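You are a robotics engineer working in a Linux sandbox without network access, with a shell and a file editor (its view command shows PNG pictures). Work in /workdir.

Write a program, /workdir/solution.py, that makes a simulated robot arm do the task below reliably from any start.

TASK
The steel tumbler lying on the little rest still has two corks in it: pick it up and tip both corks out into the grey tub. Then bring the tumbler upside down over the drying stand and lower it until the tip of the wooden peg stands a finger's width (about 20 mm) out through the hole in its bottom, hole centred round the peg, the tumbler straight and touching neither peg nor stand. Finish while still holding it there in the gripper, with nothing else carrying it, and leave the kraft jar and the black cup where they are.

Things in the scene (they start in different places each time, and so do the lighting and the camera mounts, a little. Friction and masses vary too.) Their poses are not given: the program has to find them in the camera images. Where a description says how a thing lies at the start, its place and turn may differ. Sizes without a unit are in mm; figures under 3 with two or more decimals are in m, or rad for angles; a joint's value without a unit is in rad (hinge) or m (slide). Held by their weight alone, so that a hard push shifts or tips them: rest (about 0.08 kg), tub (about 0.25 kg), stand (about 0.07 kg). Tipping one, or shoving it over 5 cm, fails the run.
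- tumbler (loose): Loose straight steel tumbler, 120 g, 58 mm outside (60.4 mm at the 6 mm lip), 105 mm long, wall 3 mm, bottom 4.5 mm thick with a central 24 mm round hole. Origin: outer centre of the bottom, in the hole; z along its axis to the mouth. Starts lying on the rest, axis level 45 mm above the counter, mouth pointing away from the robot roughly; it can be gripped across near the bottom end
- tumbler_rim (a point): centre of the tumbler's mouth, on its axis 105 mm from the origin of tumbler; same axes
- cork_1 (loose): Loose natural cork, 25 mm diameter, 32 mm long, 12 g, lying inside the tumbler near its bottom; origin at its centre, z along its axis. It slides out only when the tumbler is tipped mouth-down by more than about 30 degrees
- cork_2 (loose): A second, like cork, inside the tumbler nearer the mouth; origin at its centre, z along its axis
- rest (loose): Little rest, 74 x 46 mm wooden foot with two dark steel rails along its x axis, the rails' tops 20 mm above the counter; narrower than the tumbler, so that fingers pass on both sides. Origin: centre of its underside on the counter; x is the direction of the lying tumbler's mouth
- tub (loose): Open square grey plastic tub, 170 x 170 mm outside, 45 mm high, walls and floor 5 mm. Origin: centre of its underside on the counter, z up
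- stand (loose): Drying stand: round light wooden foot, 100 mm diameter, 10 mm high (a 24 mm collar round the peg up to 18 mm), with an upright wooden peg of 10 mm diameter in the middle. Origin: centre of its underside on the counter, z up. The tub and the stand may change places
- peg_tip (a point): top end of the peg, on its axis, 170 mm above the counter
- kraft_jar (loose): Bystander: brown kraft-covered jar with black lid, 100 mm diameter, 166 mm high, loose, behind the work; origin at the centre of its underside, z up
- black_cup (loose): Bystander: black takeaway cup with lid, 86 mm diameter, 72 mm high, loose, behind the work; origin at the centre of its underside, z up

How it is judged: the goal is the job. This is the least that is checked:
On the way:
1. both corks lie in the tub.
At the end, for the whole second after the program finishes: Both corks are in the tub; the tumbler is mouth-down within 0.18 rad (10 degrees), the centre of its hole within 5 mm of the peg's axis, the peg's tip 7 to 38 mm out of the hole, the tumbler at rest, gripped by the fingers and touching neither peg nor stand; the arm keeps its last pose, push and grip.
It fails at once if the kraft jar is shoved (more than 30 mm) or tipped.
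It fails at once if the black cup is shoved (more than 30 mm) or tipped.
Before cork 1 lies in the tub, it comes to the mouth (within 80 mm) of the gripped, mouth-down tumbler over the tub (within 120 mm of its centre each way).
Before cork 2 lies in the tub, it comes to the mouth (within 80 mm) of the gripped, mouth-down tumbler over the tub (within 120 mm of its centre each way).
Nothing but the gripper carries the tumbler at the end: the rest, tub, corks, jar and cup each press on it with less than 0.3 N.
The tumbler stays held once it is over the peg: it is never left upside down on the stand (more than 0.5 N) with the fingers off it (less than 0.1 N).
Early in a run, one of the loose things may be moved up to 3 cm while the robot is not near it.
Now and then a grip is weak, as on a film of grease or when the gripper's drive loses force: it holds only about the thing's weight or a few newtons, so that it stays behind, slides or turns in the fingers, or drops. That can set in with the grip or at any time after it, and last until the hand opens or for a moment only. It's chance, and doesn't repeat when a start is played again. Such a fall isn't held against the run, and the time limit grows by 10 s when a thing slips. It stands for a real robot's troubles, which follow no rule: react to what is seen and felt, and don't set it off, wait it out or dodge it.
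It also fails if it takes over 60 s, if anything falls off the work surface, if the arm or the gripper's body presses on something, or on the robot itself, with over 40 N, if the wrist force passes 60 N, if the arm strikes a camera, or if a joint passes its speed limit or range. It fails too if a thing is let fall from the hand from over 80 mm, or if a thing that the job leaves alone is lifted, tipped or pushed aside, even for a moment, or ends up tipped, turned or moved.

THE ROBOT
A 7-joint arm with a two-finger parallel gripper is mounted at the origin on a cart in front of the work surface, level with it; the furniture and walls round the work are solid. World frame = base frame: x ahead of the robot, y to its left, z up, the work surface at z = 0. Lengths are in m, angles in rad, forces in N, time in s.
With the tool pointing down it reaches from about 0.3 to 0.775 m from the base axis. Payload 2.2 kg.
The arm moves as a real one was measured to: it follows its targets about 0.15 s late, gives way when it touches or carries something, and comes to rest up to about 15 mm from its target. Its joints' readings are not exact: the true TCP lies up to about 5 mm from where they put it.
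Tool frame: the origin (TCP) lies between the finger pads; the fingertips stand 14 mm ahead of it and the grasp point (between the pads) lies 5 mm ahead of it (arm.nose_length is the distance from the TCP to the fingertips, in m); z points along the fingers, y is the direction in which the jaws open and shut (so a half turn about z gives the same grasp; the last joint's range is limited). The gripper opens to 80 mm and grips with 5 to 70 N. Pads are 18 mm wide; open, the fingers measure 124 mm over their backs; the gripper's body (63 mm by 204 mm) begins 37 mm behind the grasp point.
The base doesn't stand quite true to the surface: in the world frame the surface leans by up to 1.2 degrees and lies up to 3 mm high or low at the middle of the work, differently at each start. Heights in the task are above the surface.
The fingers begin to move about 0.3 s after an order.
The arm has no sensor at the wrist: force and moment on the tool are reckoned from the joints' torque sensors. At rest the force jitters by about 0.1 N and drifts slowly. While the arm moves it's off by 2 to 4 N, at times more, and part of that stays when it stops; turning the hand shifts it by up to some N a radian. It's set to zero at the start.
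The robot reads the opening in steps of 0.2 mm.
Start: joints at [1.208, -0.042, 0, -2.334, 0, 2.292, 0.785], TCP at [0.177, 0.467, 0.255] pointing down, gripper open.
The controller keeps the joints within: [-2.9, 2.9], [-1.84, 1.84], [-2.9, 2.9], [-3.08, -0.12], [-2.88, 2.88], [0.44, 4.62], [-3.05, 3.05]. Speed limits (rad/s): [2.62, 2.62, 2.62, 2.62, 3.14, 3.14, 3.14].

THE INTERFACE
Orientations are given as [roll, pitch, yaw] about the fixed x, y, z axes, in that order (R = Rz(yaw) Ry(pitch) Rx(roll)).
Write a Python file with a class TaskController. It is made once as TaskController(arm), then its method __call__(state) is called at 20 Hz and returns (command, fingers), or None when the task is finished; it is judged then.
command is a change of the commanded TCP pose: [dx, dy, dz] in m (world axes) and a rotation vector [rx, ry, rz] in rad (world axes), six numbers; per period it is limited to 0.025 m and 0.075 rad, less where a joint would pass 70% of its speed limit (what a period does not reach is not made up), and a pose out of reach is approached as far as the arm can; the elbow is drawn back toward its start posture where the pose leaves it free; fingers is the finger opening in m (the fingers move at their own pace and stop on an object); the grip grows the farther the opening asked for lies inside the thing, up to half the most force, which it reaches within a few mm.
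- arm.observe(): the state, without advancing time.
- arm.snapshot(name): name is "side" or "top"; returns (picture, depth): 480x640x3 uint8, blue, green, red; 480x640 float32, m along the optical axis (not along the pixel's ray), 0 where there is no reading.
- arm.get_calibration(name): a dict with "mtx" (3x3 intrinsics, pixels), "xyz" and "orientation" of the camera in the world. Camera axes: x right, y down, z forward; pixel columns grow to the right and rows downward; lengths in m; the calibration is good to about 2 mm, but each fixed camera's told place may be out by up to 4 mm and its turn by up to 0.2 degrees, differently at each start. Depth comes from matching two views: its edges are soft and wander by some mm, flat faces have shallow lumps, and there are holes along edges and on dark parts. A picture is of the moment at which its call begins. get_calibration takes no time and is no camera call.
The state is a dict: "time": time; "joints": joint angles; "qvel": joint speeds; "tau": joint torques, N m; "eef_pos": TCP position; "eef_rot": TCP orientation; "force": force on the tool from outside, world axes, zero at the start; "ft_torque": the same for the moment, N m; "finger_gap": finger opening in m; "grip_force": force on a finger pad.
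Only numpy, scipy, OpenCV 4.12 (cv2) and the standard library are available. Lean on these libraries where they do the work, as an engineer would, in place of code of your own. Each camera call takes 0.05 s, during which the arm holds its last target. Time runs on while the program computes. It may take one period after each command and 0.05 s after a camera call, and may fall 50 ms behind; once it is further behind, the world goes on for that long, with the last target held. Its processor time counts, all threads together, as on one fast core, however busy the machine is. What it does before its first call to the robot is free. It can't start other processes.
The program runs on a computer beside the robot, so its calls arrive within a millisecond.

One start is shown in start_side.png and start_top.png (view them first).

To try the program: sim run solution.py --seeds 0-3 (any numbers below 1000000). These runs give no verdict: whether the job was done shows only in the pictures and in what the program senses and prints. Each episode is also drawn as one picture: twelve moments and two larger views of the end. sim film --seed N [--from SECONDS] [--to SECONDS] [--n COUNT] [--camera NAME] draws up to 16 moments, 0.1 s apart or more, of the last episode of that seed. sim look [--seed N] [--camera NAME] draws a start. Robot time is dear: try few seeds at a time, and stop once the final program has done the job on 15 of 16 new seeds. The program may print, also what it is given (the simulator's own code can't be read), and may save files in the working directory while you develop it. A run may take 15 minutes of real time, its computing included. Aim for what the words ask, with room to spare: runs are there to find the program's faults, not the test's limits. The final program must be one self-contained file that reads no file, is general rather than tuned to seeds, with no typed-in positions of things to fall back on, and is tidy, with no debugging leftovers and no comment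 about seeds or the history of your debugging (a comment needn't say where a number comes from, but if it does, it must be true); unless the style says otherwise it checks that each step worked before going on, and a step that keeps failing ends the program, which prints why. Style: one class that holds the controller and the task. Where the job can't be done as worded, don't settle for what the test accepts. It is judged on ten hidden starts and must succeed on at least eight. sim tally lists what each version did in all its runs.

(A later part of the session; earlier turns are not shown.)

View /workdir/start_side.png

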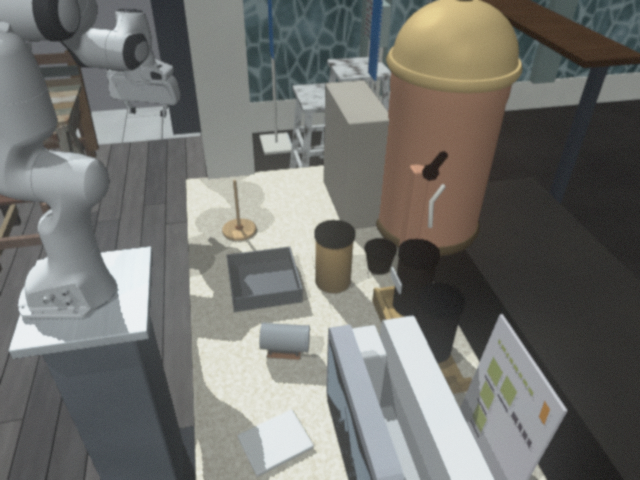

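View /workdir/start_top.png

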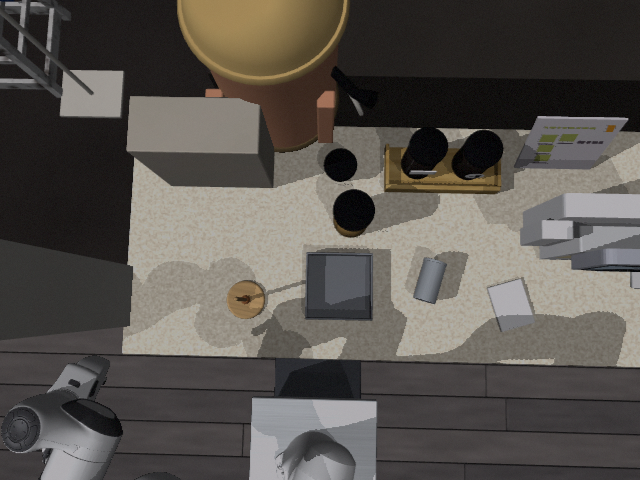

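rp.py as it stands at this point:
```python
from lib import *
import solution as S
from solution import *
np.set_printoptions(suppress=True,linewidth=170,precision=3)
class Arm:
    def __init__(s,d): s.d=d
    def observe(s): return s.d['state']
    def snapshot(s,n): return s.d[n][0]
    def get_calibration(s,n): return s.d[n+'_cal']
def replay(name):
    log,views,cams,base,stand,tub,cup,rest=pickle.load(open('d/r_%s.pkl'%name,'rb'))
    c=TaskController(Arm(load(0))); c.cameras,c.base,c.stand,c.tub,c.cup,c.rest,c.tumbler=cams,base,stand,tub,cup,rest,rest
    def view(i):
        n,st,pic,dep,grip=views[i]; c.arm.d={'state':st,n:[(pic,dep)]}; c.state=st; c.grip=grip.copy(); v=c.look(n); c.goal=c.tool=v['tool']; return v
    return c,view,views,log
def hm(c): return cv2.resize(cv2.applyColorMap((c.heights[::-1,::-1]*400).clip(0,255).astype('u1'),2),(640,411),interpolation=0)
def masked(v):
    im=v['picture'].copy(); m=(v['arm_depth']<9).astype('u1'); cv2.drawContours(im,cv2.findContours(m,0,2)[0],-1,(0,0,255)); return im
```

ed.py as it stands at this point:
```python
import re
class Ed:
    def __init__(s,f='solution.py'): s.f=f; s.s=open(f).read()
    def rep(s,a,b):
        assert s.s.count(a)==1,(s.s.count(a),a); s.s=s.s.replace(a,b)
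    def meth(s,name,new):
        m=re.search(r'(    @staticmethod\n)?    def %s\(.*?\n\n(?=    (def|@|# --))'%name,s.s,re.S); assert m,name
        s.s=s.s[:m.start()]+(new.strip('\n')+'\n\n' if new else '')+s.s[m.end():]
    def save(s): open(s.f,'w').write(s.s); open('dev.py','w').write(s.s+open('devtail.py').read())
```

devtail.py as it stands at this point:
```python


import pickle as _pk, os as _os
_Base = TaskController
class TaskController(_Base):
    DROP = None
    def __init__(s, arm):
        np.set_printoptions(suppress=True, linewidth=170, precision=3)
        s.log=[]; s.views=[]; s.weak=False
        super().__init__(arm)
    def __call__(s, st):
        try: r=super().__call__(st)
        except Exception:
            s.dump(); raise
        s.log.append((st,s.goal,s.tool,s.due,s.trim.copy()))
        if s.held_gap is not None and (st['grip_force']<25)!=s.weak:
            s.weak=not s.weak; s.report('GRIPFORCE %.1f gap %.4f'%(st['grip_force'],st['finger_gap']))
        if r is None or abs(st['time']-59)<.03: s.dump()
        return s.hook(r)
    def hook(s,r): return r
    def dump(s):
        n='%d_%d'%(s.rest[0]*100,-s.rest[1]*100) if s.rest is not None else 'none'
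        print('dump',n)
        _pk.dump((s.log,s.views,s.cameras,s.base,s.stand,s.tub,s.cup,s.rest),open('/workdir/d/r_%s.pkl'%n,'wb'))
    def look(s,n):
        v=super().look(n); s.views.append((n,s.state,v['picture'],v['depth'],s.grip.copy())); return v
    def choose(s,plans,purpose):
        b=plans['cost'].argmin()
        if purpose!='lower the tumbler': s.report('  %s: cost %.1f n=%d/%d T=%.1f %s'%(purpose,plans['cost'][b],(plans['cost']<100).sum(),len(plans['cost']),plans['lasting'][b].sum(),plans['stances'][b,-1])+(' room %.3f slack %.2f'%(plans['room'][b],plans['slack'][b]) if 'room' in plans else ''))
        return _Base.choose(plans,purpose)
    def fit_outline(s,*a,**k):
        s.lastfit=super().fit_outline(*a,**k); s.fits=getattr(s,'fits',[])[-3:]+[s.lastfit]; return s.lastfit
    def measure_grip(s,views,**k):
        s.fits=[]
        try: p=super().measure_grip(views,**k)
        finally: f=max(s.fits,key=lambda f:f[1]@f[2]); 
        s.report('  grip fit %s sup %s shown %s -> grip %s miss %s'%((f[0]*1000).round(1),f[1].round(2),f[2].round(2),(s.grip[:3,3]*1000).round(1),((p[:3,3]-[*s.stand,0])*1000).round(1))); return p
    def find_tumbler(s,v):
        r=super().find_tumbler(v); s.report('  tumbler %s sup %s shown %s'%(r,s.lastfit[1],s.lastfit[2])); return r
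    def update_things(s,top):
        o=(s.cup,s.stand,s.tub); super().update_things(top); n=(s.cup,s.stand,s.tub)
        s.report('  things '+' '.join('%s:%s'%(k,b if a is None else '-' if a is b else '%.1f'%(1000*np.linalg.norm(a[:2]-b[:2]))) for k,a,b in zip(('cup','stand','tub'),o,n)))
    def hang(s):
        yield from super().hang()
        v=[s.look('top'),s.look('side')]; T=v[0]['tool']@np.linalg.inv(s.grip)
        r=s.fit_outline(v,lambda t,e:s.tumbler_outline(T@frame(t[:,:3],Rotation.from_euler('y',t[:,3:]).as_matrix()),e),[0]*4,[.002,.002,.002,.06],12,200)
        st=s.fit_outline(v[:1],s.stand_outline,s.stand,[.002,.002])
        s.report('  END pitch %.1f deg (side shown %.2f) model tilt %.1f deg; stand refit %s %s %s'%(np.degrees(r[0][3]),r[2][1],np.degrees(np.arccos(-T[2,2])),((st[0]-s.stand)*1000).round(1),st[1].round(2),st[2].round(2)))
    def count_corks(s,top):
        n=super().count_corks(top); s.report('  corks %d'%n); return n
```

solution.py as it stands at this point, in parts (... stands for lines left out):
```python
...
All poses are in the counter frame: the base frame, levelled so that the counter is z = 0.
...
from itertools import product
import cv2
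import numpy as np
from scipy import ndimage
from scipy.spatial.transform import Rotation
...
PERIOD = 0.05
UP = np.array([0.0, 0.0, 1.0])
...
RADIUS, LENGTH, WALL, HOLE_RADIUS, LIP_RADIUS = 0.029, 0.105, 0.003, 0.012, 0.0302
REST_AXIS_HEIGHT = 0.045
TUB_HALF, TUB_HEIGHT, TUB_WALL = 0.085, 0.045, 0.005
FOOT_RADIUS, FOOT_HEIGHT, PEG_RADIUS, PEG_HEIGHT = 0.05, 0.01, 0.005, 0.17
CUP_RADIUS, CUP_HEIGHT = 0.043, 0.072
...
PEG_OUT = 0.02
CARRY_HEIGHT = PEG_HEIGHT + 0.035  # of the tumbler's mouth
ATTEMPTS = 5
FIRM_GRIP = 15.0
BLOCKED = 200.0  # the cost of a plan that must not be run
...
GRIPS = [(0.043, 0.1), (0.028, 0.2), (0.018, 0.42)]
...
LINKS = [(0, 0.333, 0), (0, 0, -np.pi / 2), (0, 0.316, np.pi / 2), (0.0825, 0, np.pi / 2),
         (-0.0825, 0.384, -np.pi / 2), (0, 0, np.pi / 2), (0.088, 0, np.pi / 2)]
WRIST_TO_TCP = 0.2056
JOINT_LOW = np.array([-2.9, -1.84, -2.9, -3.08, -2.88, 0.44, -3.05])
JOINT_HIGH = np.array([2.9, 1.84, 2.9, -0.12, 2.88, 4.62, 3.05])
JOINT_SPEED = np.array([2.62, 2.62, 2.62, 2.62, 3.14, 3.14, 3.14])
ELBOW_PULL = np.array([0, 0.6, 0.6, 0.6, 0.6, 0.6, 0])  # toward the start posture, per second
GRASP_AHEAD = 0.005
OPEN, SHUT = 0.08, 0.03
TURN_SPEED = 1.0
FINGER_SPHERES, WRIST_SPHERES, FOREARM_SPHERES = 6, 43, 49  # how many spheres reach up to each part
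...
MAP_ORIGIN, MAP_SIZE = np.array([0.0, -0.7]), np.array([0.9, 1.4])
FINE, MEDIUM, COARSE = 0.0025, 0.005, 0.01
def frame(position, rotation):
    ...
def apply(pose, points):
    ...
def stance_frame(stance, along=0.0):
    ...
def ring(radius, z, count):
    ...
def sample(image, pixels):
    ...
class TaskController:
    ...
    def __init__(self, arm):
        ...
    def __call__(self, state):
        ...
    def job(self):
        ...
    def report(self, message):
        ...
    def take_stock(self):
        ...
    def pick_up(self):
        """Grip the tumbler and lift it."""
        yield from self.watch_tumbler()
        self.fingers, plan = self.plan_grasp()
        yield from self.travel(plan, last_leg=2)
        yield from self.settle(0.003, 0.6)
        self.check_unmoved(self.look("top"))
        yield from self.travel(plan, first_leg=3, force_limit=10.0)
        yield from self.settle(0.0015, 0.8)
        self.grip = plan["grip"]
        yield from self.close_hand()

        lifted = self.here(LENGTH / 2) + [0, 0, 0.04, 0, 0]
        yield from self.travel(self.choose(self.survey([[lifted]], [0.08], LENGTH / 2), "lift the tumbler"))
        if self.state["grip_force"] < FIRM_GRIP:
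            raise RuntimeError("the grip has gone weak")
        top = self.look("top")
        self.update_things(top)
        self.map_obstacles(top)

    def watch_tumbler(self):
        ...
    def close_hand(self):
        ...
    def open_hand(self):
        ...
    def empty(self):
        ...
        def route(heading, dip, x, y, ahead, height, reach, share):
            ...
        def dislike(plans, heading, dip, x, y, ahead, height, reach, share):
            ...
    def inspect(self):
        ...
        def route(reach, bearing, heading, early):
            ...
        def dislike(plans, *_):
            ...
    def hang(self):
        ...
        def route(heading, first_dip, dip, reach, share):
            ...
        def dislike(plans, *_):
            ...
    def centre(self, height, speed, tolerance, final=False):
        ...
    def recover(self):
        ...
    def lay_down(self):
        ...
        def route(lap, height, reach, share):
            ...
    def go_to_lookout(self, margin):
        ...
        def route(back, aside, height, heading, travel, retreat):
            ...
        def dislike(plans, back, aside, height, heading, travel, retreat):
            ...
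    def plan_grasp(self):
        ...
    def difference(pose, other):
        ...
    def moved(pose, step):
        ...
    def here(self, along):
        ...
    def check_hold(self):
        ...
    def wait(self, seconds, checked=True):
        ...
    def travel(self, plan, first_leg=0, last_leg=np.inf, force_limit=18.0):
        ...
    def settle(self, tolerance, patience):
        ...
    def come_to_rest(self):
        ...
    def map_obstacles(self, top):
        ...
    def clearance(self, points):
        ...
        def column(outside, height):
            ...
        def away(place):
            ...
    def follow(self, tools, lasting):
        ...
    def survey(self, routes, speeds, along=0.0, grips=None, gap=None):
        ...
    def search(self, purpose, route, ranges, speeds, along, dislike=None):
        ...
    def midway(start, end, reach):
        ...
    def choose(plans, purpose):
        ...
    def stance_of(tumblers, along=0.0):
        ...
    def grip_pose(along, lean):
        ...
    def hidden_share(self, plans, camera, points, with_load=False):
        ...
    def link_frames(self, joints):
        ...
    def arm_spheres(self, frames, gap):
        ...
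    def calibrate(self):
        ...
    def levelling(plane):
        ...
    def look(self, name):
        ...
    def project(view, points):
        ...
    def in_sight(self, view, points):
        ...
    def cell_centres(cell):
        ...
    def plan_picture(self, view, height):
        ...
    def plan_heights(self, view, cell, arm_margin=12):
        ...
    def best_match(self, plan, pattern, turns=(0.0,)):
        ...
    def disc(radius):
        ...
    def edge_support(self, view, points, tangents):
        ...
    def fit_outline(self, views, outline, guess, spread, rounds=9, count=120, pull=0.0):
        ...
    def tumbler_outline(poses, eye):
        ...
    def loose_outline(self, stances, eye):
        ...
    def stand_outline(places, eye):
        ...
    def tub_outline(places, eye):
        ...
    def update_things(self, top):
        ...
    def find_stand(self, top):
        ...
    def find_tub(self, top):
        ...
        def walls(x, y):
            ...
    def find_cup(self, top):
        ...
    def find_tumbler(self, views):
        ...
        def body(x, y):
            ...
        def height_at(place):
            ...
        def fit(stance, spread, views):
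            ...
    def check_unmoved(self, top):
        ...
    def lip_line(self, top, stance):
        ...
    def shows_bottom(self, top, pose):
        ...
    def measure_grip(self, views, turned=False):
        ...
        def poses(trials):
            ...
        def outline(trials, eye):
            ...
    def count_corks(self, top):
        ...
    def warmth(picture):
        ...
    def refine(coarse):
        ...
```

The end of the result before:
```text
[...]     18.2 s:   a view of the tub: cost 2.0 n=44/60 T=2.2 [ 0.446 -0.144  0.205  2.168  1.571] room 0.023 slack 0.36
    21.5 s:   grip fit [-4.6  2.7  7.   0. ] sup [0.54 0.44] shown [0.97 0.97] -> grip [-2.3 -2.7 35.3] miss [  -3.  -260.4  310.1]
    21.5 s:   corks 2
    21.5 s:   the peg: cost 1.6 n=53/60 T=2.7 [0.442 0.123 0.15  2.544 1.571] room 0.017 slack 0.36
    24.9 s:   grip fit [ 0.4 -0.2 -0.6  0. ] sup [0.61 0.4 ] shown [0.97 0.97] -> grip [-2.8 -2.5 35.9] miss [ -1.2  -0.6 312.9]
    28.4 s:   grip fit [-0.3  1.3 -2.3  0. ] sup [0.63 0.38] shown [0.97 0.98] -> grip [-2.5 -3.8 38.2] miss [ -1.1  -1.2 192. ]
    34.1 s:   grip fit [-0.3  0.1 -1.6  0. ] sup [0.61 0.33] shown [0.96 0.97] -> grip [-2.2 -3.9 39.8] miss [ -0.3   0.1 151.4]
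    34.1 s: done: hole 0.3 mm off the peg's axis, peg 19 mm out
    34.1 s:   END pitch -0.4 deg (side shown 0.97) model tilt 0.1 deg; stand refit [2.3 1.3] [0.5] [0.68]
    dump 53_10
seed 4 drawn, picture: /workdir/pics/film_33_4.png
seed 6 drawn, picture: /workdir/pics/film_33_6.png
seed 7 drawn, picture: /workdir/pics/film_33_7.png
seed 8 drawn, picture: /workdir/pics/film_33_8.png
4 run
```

```bash
cd /workdir; python3 - <<'E'
from ed import *
e=Ed()
e.rep('''        yield from self.travel(plan, first_leg=3, force_limit=10.0)
''','''        try:
            yield from self.travel(plan, first_leg=3, force_limit=8.0)
        except RuntimeError:
            # Contact in the last few millimetres is only the palm meeting the tumbler.
            target = stance_frame(plan["stances"][-1], plan["along"]) @ plan["grip"]
            if np.linalg.norm(self.difference(target, self.tool)[:3]) > 0.008:
                raise
            self.goal = frame(self.tool[:3, 3] - 0.004 * target[:3, 2], target[:3, :3])
''')
e.save()
d=Ed('devtail.py')
d.rep("    def hook(s,r): return r\n",'''    def hook(s,r):
        t=getattr(s,'tdrop',None)
        if r is not None and t is not None and t<s.state['time']<t+.5: return r[0],0.064
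        return r
''')
d.rep("        return _Base.choose(plans,purpose)","""        if s.DROP and purpose==s.DROP[0] and not hasattr(s,'tdrop'):
            s.tdrop=s.arm.observe()['time']+s.DROP[1]*plans['lasting'][b].sum()+s.DROP[2]; s.report('WILL DROP at %.1f'%s.tdrop)
        return _Base.choose(plans,purpose)""")
open('devtail.py','w').write(d.s); Ed().save()
E
cat > v6.py <<'E'
import sys
from rp import *
rows=[[],[]]
for name in sys.argv[1:]:
    c,view,views,log=replay(name)
    for r,j in enumerate((-2,-1)):
        v=view(j); T=v['tool']@np.linalg.inv(c.grip); k=8
        im=cv2.resize(v['picture'],None,fx=k,fy=k,interpolation=cv2.INTER_CUBIC)
        for P,col in ((ring(.005,.17,10)[0]+[*c.stand,0],(255,0,0)),(apply(T,ring(.012,0,12)[0]),(0,0,255))):
            for q in c.project(v,P)[0]: cv2.circle(im,tuple(np.rint((q+.5)*k-.5).astype(int)),1,col,-1)
        rows[r].append(cv2.getRectSubPix(im,(240,240),tuple(np.rint(c.project(v,T[:3,3])[0]*k))))
n=len(rows[0]); rows=[r+[r[0]*0]*(-n%8 if n>8 else 0) for r in rows]
cv2.imwrite('a.png',np.vstack([np.hstack(r[i:i+8]) for i in range(0,n,8) for r in rows]))
E
python3 v6.py 56_21 59_18 44_27 53_10 49_26 53_36 53_22
cat > drop.sh <<'E'
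cp dev.py drop_$1.py; echo "TaskController.DROP=$2" >> drop_$1.py; sim run drop_$1.py --seeds $1 | grep -v "lift the\|things cup:\|grip fit"; rm drop_$1.py
E
sh drop.sh 9 "('the peg',1,6.0)"; sh drop.sh 10 "('a view of the tub',0.7,0)"; sh drop.sh 11 "('pour',0.15,0)"
```

View /workdir/a.png

```text
seed 9: ran (38.41 s, 4.71 s of it while the program computed)
  peaks (forces smoothed over 0.04 s; joint_speed as a share of its limit): {'wrist_N': 3.16, 'joint_speed': 0.48}
  printed:
    0.1 s:   tumbler (array([ 0.46 , -0.35 ,  0.045, -0.057,  0.   ]), np.True_) sup [0.563] shown [1.]
    0.1 s:   a lookout: cost 2.4 n=58/60 T=3.2 [ 0.318 -0.361  0.125  0.084  0.   ] room 0.041 slack 0.57
    4.7 s:   tumbler (array([ 0.459, -0.35 ,  0.045, -0.058,  0.   ]), np.True_) sup [0.565] shown [1.]
    4.7 s:   grip the tumbler: cost 0.4 n=10/18 T=1.4 [ 0.459 -0.35   0.045 -0.058  0.   ] room 0.037 slack 0.57
    11.3 s:   pour: cost 5.1 n=39/108 T=6.0 [0.551 0.338 0.095 2.819 1.   ] room 0.032 slack 0.58
    19.3 s:   a view of the tub: cost 0.5 n=41/60 T=1.2 [0.354 0.279 0.205 2.781 1.571] room 0.032 slack 0.46
    21.6 s:   corks 2
    21.6 s:   the peg: cost 0.9 n=45/60 T=2.5 [0.452 0.059 0.15  2.401 1.571] room 0.019 slack 0.38
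    21.6 s: WILL DROP at 31.1
    31.5 s: GRIPFORCE 0.0 gap 0.0625
    32.0 s: GRIPFORCE 35.0 gap 0.0604
    36.7 s: done: hole 0.2 mm off the peg's axis, peg 21 mm out
    36.7 s:   END pitch -0.6 deg (side shown 0.98) model tilt 0.3 deg; stand refit [3.5 2.8] [0.51] [0.66]
    dump 45_34
seed 9 drawn, picture: /workdir/pics/film_34_9.png
1 run
seed 10: stopped at 60.00 s: out of time (60.0 s, 17.57 s of it while the program computed)
  peaks (forces smoothed over 0.04 s; joint_speed as a share of its limit): {'wrist_N': 2.82, 'joint_speed': 0.53}
  printed:
    0.1 s:   tumbler (array([ 0.585, -0.214,  0.045,  0.071,  0.   ]), np.True_) sup [0.59] shown [1.]
    0.1 s:   a lookout: cost 2.1 n=58/60 T=2.5 [ 0.461 -0.179  0.125 -0.286  0.   ] room 0.033 slack 0.58
    4.0 s:   tumbler (array([ 0.585, -0.214,  0.045,  0.072,  0.   ]), np.True_) sup [0.595] shown [1.]
    4.0 s:   grip the tumbler: cost 2.5 n=11/18 T=1.3 [ 0.585 -0.214  0.045  0.072  0.   ] room 0.032 slack 0.58
    10.5 s:   pour: cost 1.9 n=52/60 T=4.0 [ 0.452 -0.053  0.095  0.89   1.464] room 0.033 slack 0.34
    16.0 s:   a view of the tub: cost 0.4 n=39/60 T=1.3 [0.329 0.022 0.205 1.586 1.571] room 0.055 slack 0.51
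    16.0 s: WILL DROP at 17.1
    17.5 s: GRIPFORCE 0.0 gap 0.0625
    18.1 s: the tumbler has slipped out of the fingers
    19.3 s:   a lookout: cost 5.3 n=49/108 T=3.7 [ 0.232  0.19   0.28  -1.228  0.   ] room 0.027 slack 0.25
    24.0 s:   tumbler (None, False) sup [0.573] shown [1.]
    24.0 s:   a lookout: cost 3.2 n=44/108 T=0.2 [ 0.227  0.196  0.28  -1.125  0.   ] room 0.036 slack 0.29
    25.3 s:   tumbler (None, False) sup [0.57] shown [1.]
    25.3 s:   a lookout: cost 4.0 n=45/108 T=0.2 [ 0.178  0.241  0.28  -0.924  0.   ] room 0.035 slack 0.29
    26.8 s:   tumbler (None, False) sup [0.569] shown [1.]
    26.8 s:   a lookout: cost 5.9 n=29/108 T=0.2 [ 0.183  0.238  0.252 -0.945  0.   ] room 0.033 slack 0.24
    28.4 s:   tumbler (None, False) sup [0.554] shown [1.]
    28.4 s:   a lookout: cost 5.8 n=36/108 T=0.2 [ 0.203  0.221  0.28  -1.03   0.   ] room 0.029 slack 0.25
    29.9 s:   tumbler (None, False) sup [0.57] shown [1.]
    29.9 s:   a lookout: cost 6.1 n=37/108 T=0.1 [ 0.193  0.229  0.28  -0.945  0.   ] room 0.025 slack 0.28
    31.4 s:   tumbler (None, False) sup [0.572] shown [1.]
    31.4 s:   a lookout: cost 6.5 n=32/108 T=0.2 [ 0.214  0.21   0.23  -1.087  0.   ] room 0.029 slack 0.20
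    33.2 s:   tumbler (None, False) sup [0.553] shown [1.]
    33.2 s:   a lookout: cost 8.0 n=29/108 T=0.2 [ 0.249  0.167  0.22  -1.247  0.   ] room 0.026 slack 0.19
    35.1 s:   tumbler (None, False) sup [0.571] shown [1.]
    35.1 s: can't get a steady view of the tumbler
    35.9 s:   a lookout: cost 5.8 n=25/108 T=0.2 [ 0.25   0.166  0.226 -1.245  0.   ] room 0.023 slack 0.19
    37.2 s:   tumbler (None, False) sup [0.555] shown [1.]
    37.2 s:   a lookout: cost 5.4 n=24/108 T=0.4 [ 0.246  0.172  0.28  -1.247  0.   ] room 0.023 slack 0.21
    39.0 s:   tumbler (None, False) sup [0.57] shown [1.]
    39.0 s:   a lookout: cost 7.4 n=31/108 T=0.4 [ 0.194  0.229  0.259 -0.93   0.   ] room 0.022 slack 0.20
    40.8 s:   tumbler (None, False) sup [0.571] shown [1.]
    40.8 s:   a lookout: cost 7.0 n=33/108 T=0.4 [ 0.098  0.283  0.263 -0.578  0.   ] room 0.025 slack 0.24
    42.5 s:   tumbler (None, False) sup [0.571] shown [1.]
    42.5 s:   a lookout: cost 6.7 n=24/108 T=0.1 [ 0.095  0.285  0.28  -0.58   0.   ] room 0.026 slack 0.26
    44.0 s:   tumbler (None, False) sup [0.572] shown [1.]
    44.0 s:   a lookout: cost 7.3 n=33/108 T=0.0 [ 0.095  0.285  0.271 -0.6    0.   ] room 0.027 slack 0.24
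    45.4 s:   tumbler (None, False) sup [0.563] shown [1.]
    45.4 s:   a lookout: cost 8.9 n=32/108 T=0.5 [ 0.181  0.239  0.191 -0.903  0.   ] room 0.028 slack 0.16
    47.4 s:   tumbler (None, False) sup [0.572] shown [1.]
    47.4 s:   a lookout: cost 9.2 n=30/108 T=0.1 [ 0.19   0.232  0.189 -0.961  0.   ] room 0.027 slack 0.14
    49.1 s:   tumbler (None, False) sup [0.571] shown [1.]
    49.1 s: can't get a steady view of the tumbler
    49.8 s:   a lookout: cost 8.2 n=31/108 T=0.3 [ 0.229  0.193  0.223 -1.188  0.   ] room 0.023 slack 0.11
    51.3 s:   tumbler (None, False) sup [0.573] shown [1.]
    51.3 s:   a lookout: cost 8.9 n=26/108 T=0.2 [ 0.216  0.208  0.21  -1.093  0.   ] room 0.024 slack 0.09
    53.1 s:   tumbler (None, False) sup [0.569] shown [1.]
    53.1 s:   a lookout: cost 8.6 n=28/108 T=0.2 [ 0.182  0.238  0.207 -0.916  0.   ] room 0.025 slack 0.13
    54.8 s:   tumbler (None, False) sup [0.569] shown [1.]
    54.8 s:   a lookout: cost 7.8 n=34/108 T=0.7 [ 0.137  0.267  0.261 -0.752  0.   ] room 0.025 slack 0.19
    57.1 s:   tumbler (None, False) sup [0.572] shown [1.]
    57.1 s:   a lookout: cost 7.3 n=31/108 T=0.2 [ 0.095  0.285  0.28  -0.631  0.   ] room 0.026 slack 0.21
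    58.6 s:   tumbler (None, False) sup [0.546] shown [1.]
    58.6 s:   a lookout: cost 7.8 n=29/108 T=0.0 [ 0.095  0.285  0.28  -0.601  0.   ] room 0.025 slack 0.24
seed 10 drawn, picture: /workdir/pics/film_35_10.png
1 run
seed 11: ran (58.36 s, 7.46 s of it while the program computed)
  peaks (forces smoothed over 0.04 s; joint_speed as a share of its limit): {'wrist_N': 3.23, 'joint_speed': 0.52}
  printed:
    0.1 s:   tumbler (array([ 0.477, -0.266,  0.045, -0.391,  0.   ]), np.True_) sup [0.577] shown [1.]
    0.1 s:   a lookout: cost 2.0 n=58/60 T=2.6 [ 0.37  -0.22   0.125 -0.491  0.   ] room 0.039 slack 0.34
    4.1 s:   tumbler (array([ 0.477, -0.266,  0.045, -0.391,  0.   ]), np.True_) sup [0.579] shown [1.]
    4.1 s:   grip the tumbler: cost 0.4 n=11/18 T=1.3 [ 0.477 -0.266  0.045 -0.391  0.   ] room 0.037 slack 0.34
    9.6 s: no firm grip on the tumbler
    10.5 s:   a lookout: cost 1.5 n=56/60 T=1.2 [ 0.379 -0.25   0.14  -0.06   0.   ] room 0.036 slack 0.43
    12.6 s:   tumbler (array([ 0.476, -0.267,  0.045, -0.38 ,  0.   ]), np.True_) sup [0.58] shown [1.]
    12.6 s:   grip the tumbler: cost 0.4 n=12/18 T=1.3 [ 0.476 -0.267  0.045 -0.38   0.   ] room 0.037 slack 0.43
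    19.1 s:   pour: cost 3.3 n=63/108 T=5.9 [ 0.545 -0.01   0.095  1.771  1.395] room 0.030 slack 0.68
    19.1 s: WILL DROP at 21.1
    21.4 s: GRIPFORCE 0.0 gap 0.0625
    22.0 s: the tumbler has slipped out of the fingers
    23.3 s:   a lookout: cost 2.1 n=55/60 T=0.7 [ 0.294 -0.281  0.152  0.381  0.   ] room 0.114 slack 0.33
    24.8 s:   tumbler (array([ 0.362, -0.403,  0.029, -0.539,  0.025]), np.False_) sup [0.552 0.388] shown [0.685 1.   ]
    24.8 s:   a lookout: cost 2.0 n=58/60 T=0.6 [ 0.209 -0.39   0.137 -0.161  0.   ] room 0.122 slack 0.33
    26.7 s:   tumbler (array([ 0.362, -0.403,  0.029, -0.556,  0.019]), np.True_) sup [0.567 0.387] shown [1. 1.]
    26.7 s:   grip the tumbler: cost 0.5 n=12/18 T=1.6 [ 0.362 -0.403  0.029 -0.556  0.019] room 0.021 slack 0.43
    32.5 s: GRIPFORCE 35.0 gap 0.0605
    33.6 s:   pour: cost 3.5 n=69/108 T=5.9 [ 0.541 -0.012  0.095  1.869  1.452] room 0.033 slack 0.65
    41.2 s:   a view of the tub: cost 0.3 n=43/60 T=1.1 [0.386 0.028 0.205 2.054 1.571] room 0.053 slack 0.36
    43.4 s:   corks 1
    43.4 s:   pour: cost 4.1 n=64/108 T=7.6 [ 0.558  0.022  0.095 -1.456  1.327] room 0.025 slack 0.33
    53.1 s:   a view of the tub: cost 0.8 n=45/60 T=2.3 [ 0.385 -0.359  0.205 -3.181  1.571] room 0.032 slack 0.48
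    56.5 s:   corks 1
    56.5 s: stopping: the tumbler has been tipped out, but the tub doesn't show two corks
    dump 47_26
seed 11 drawn, picture: /workdir/pics/film_36_11.png
1 run
```

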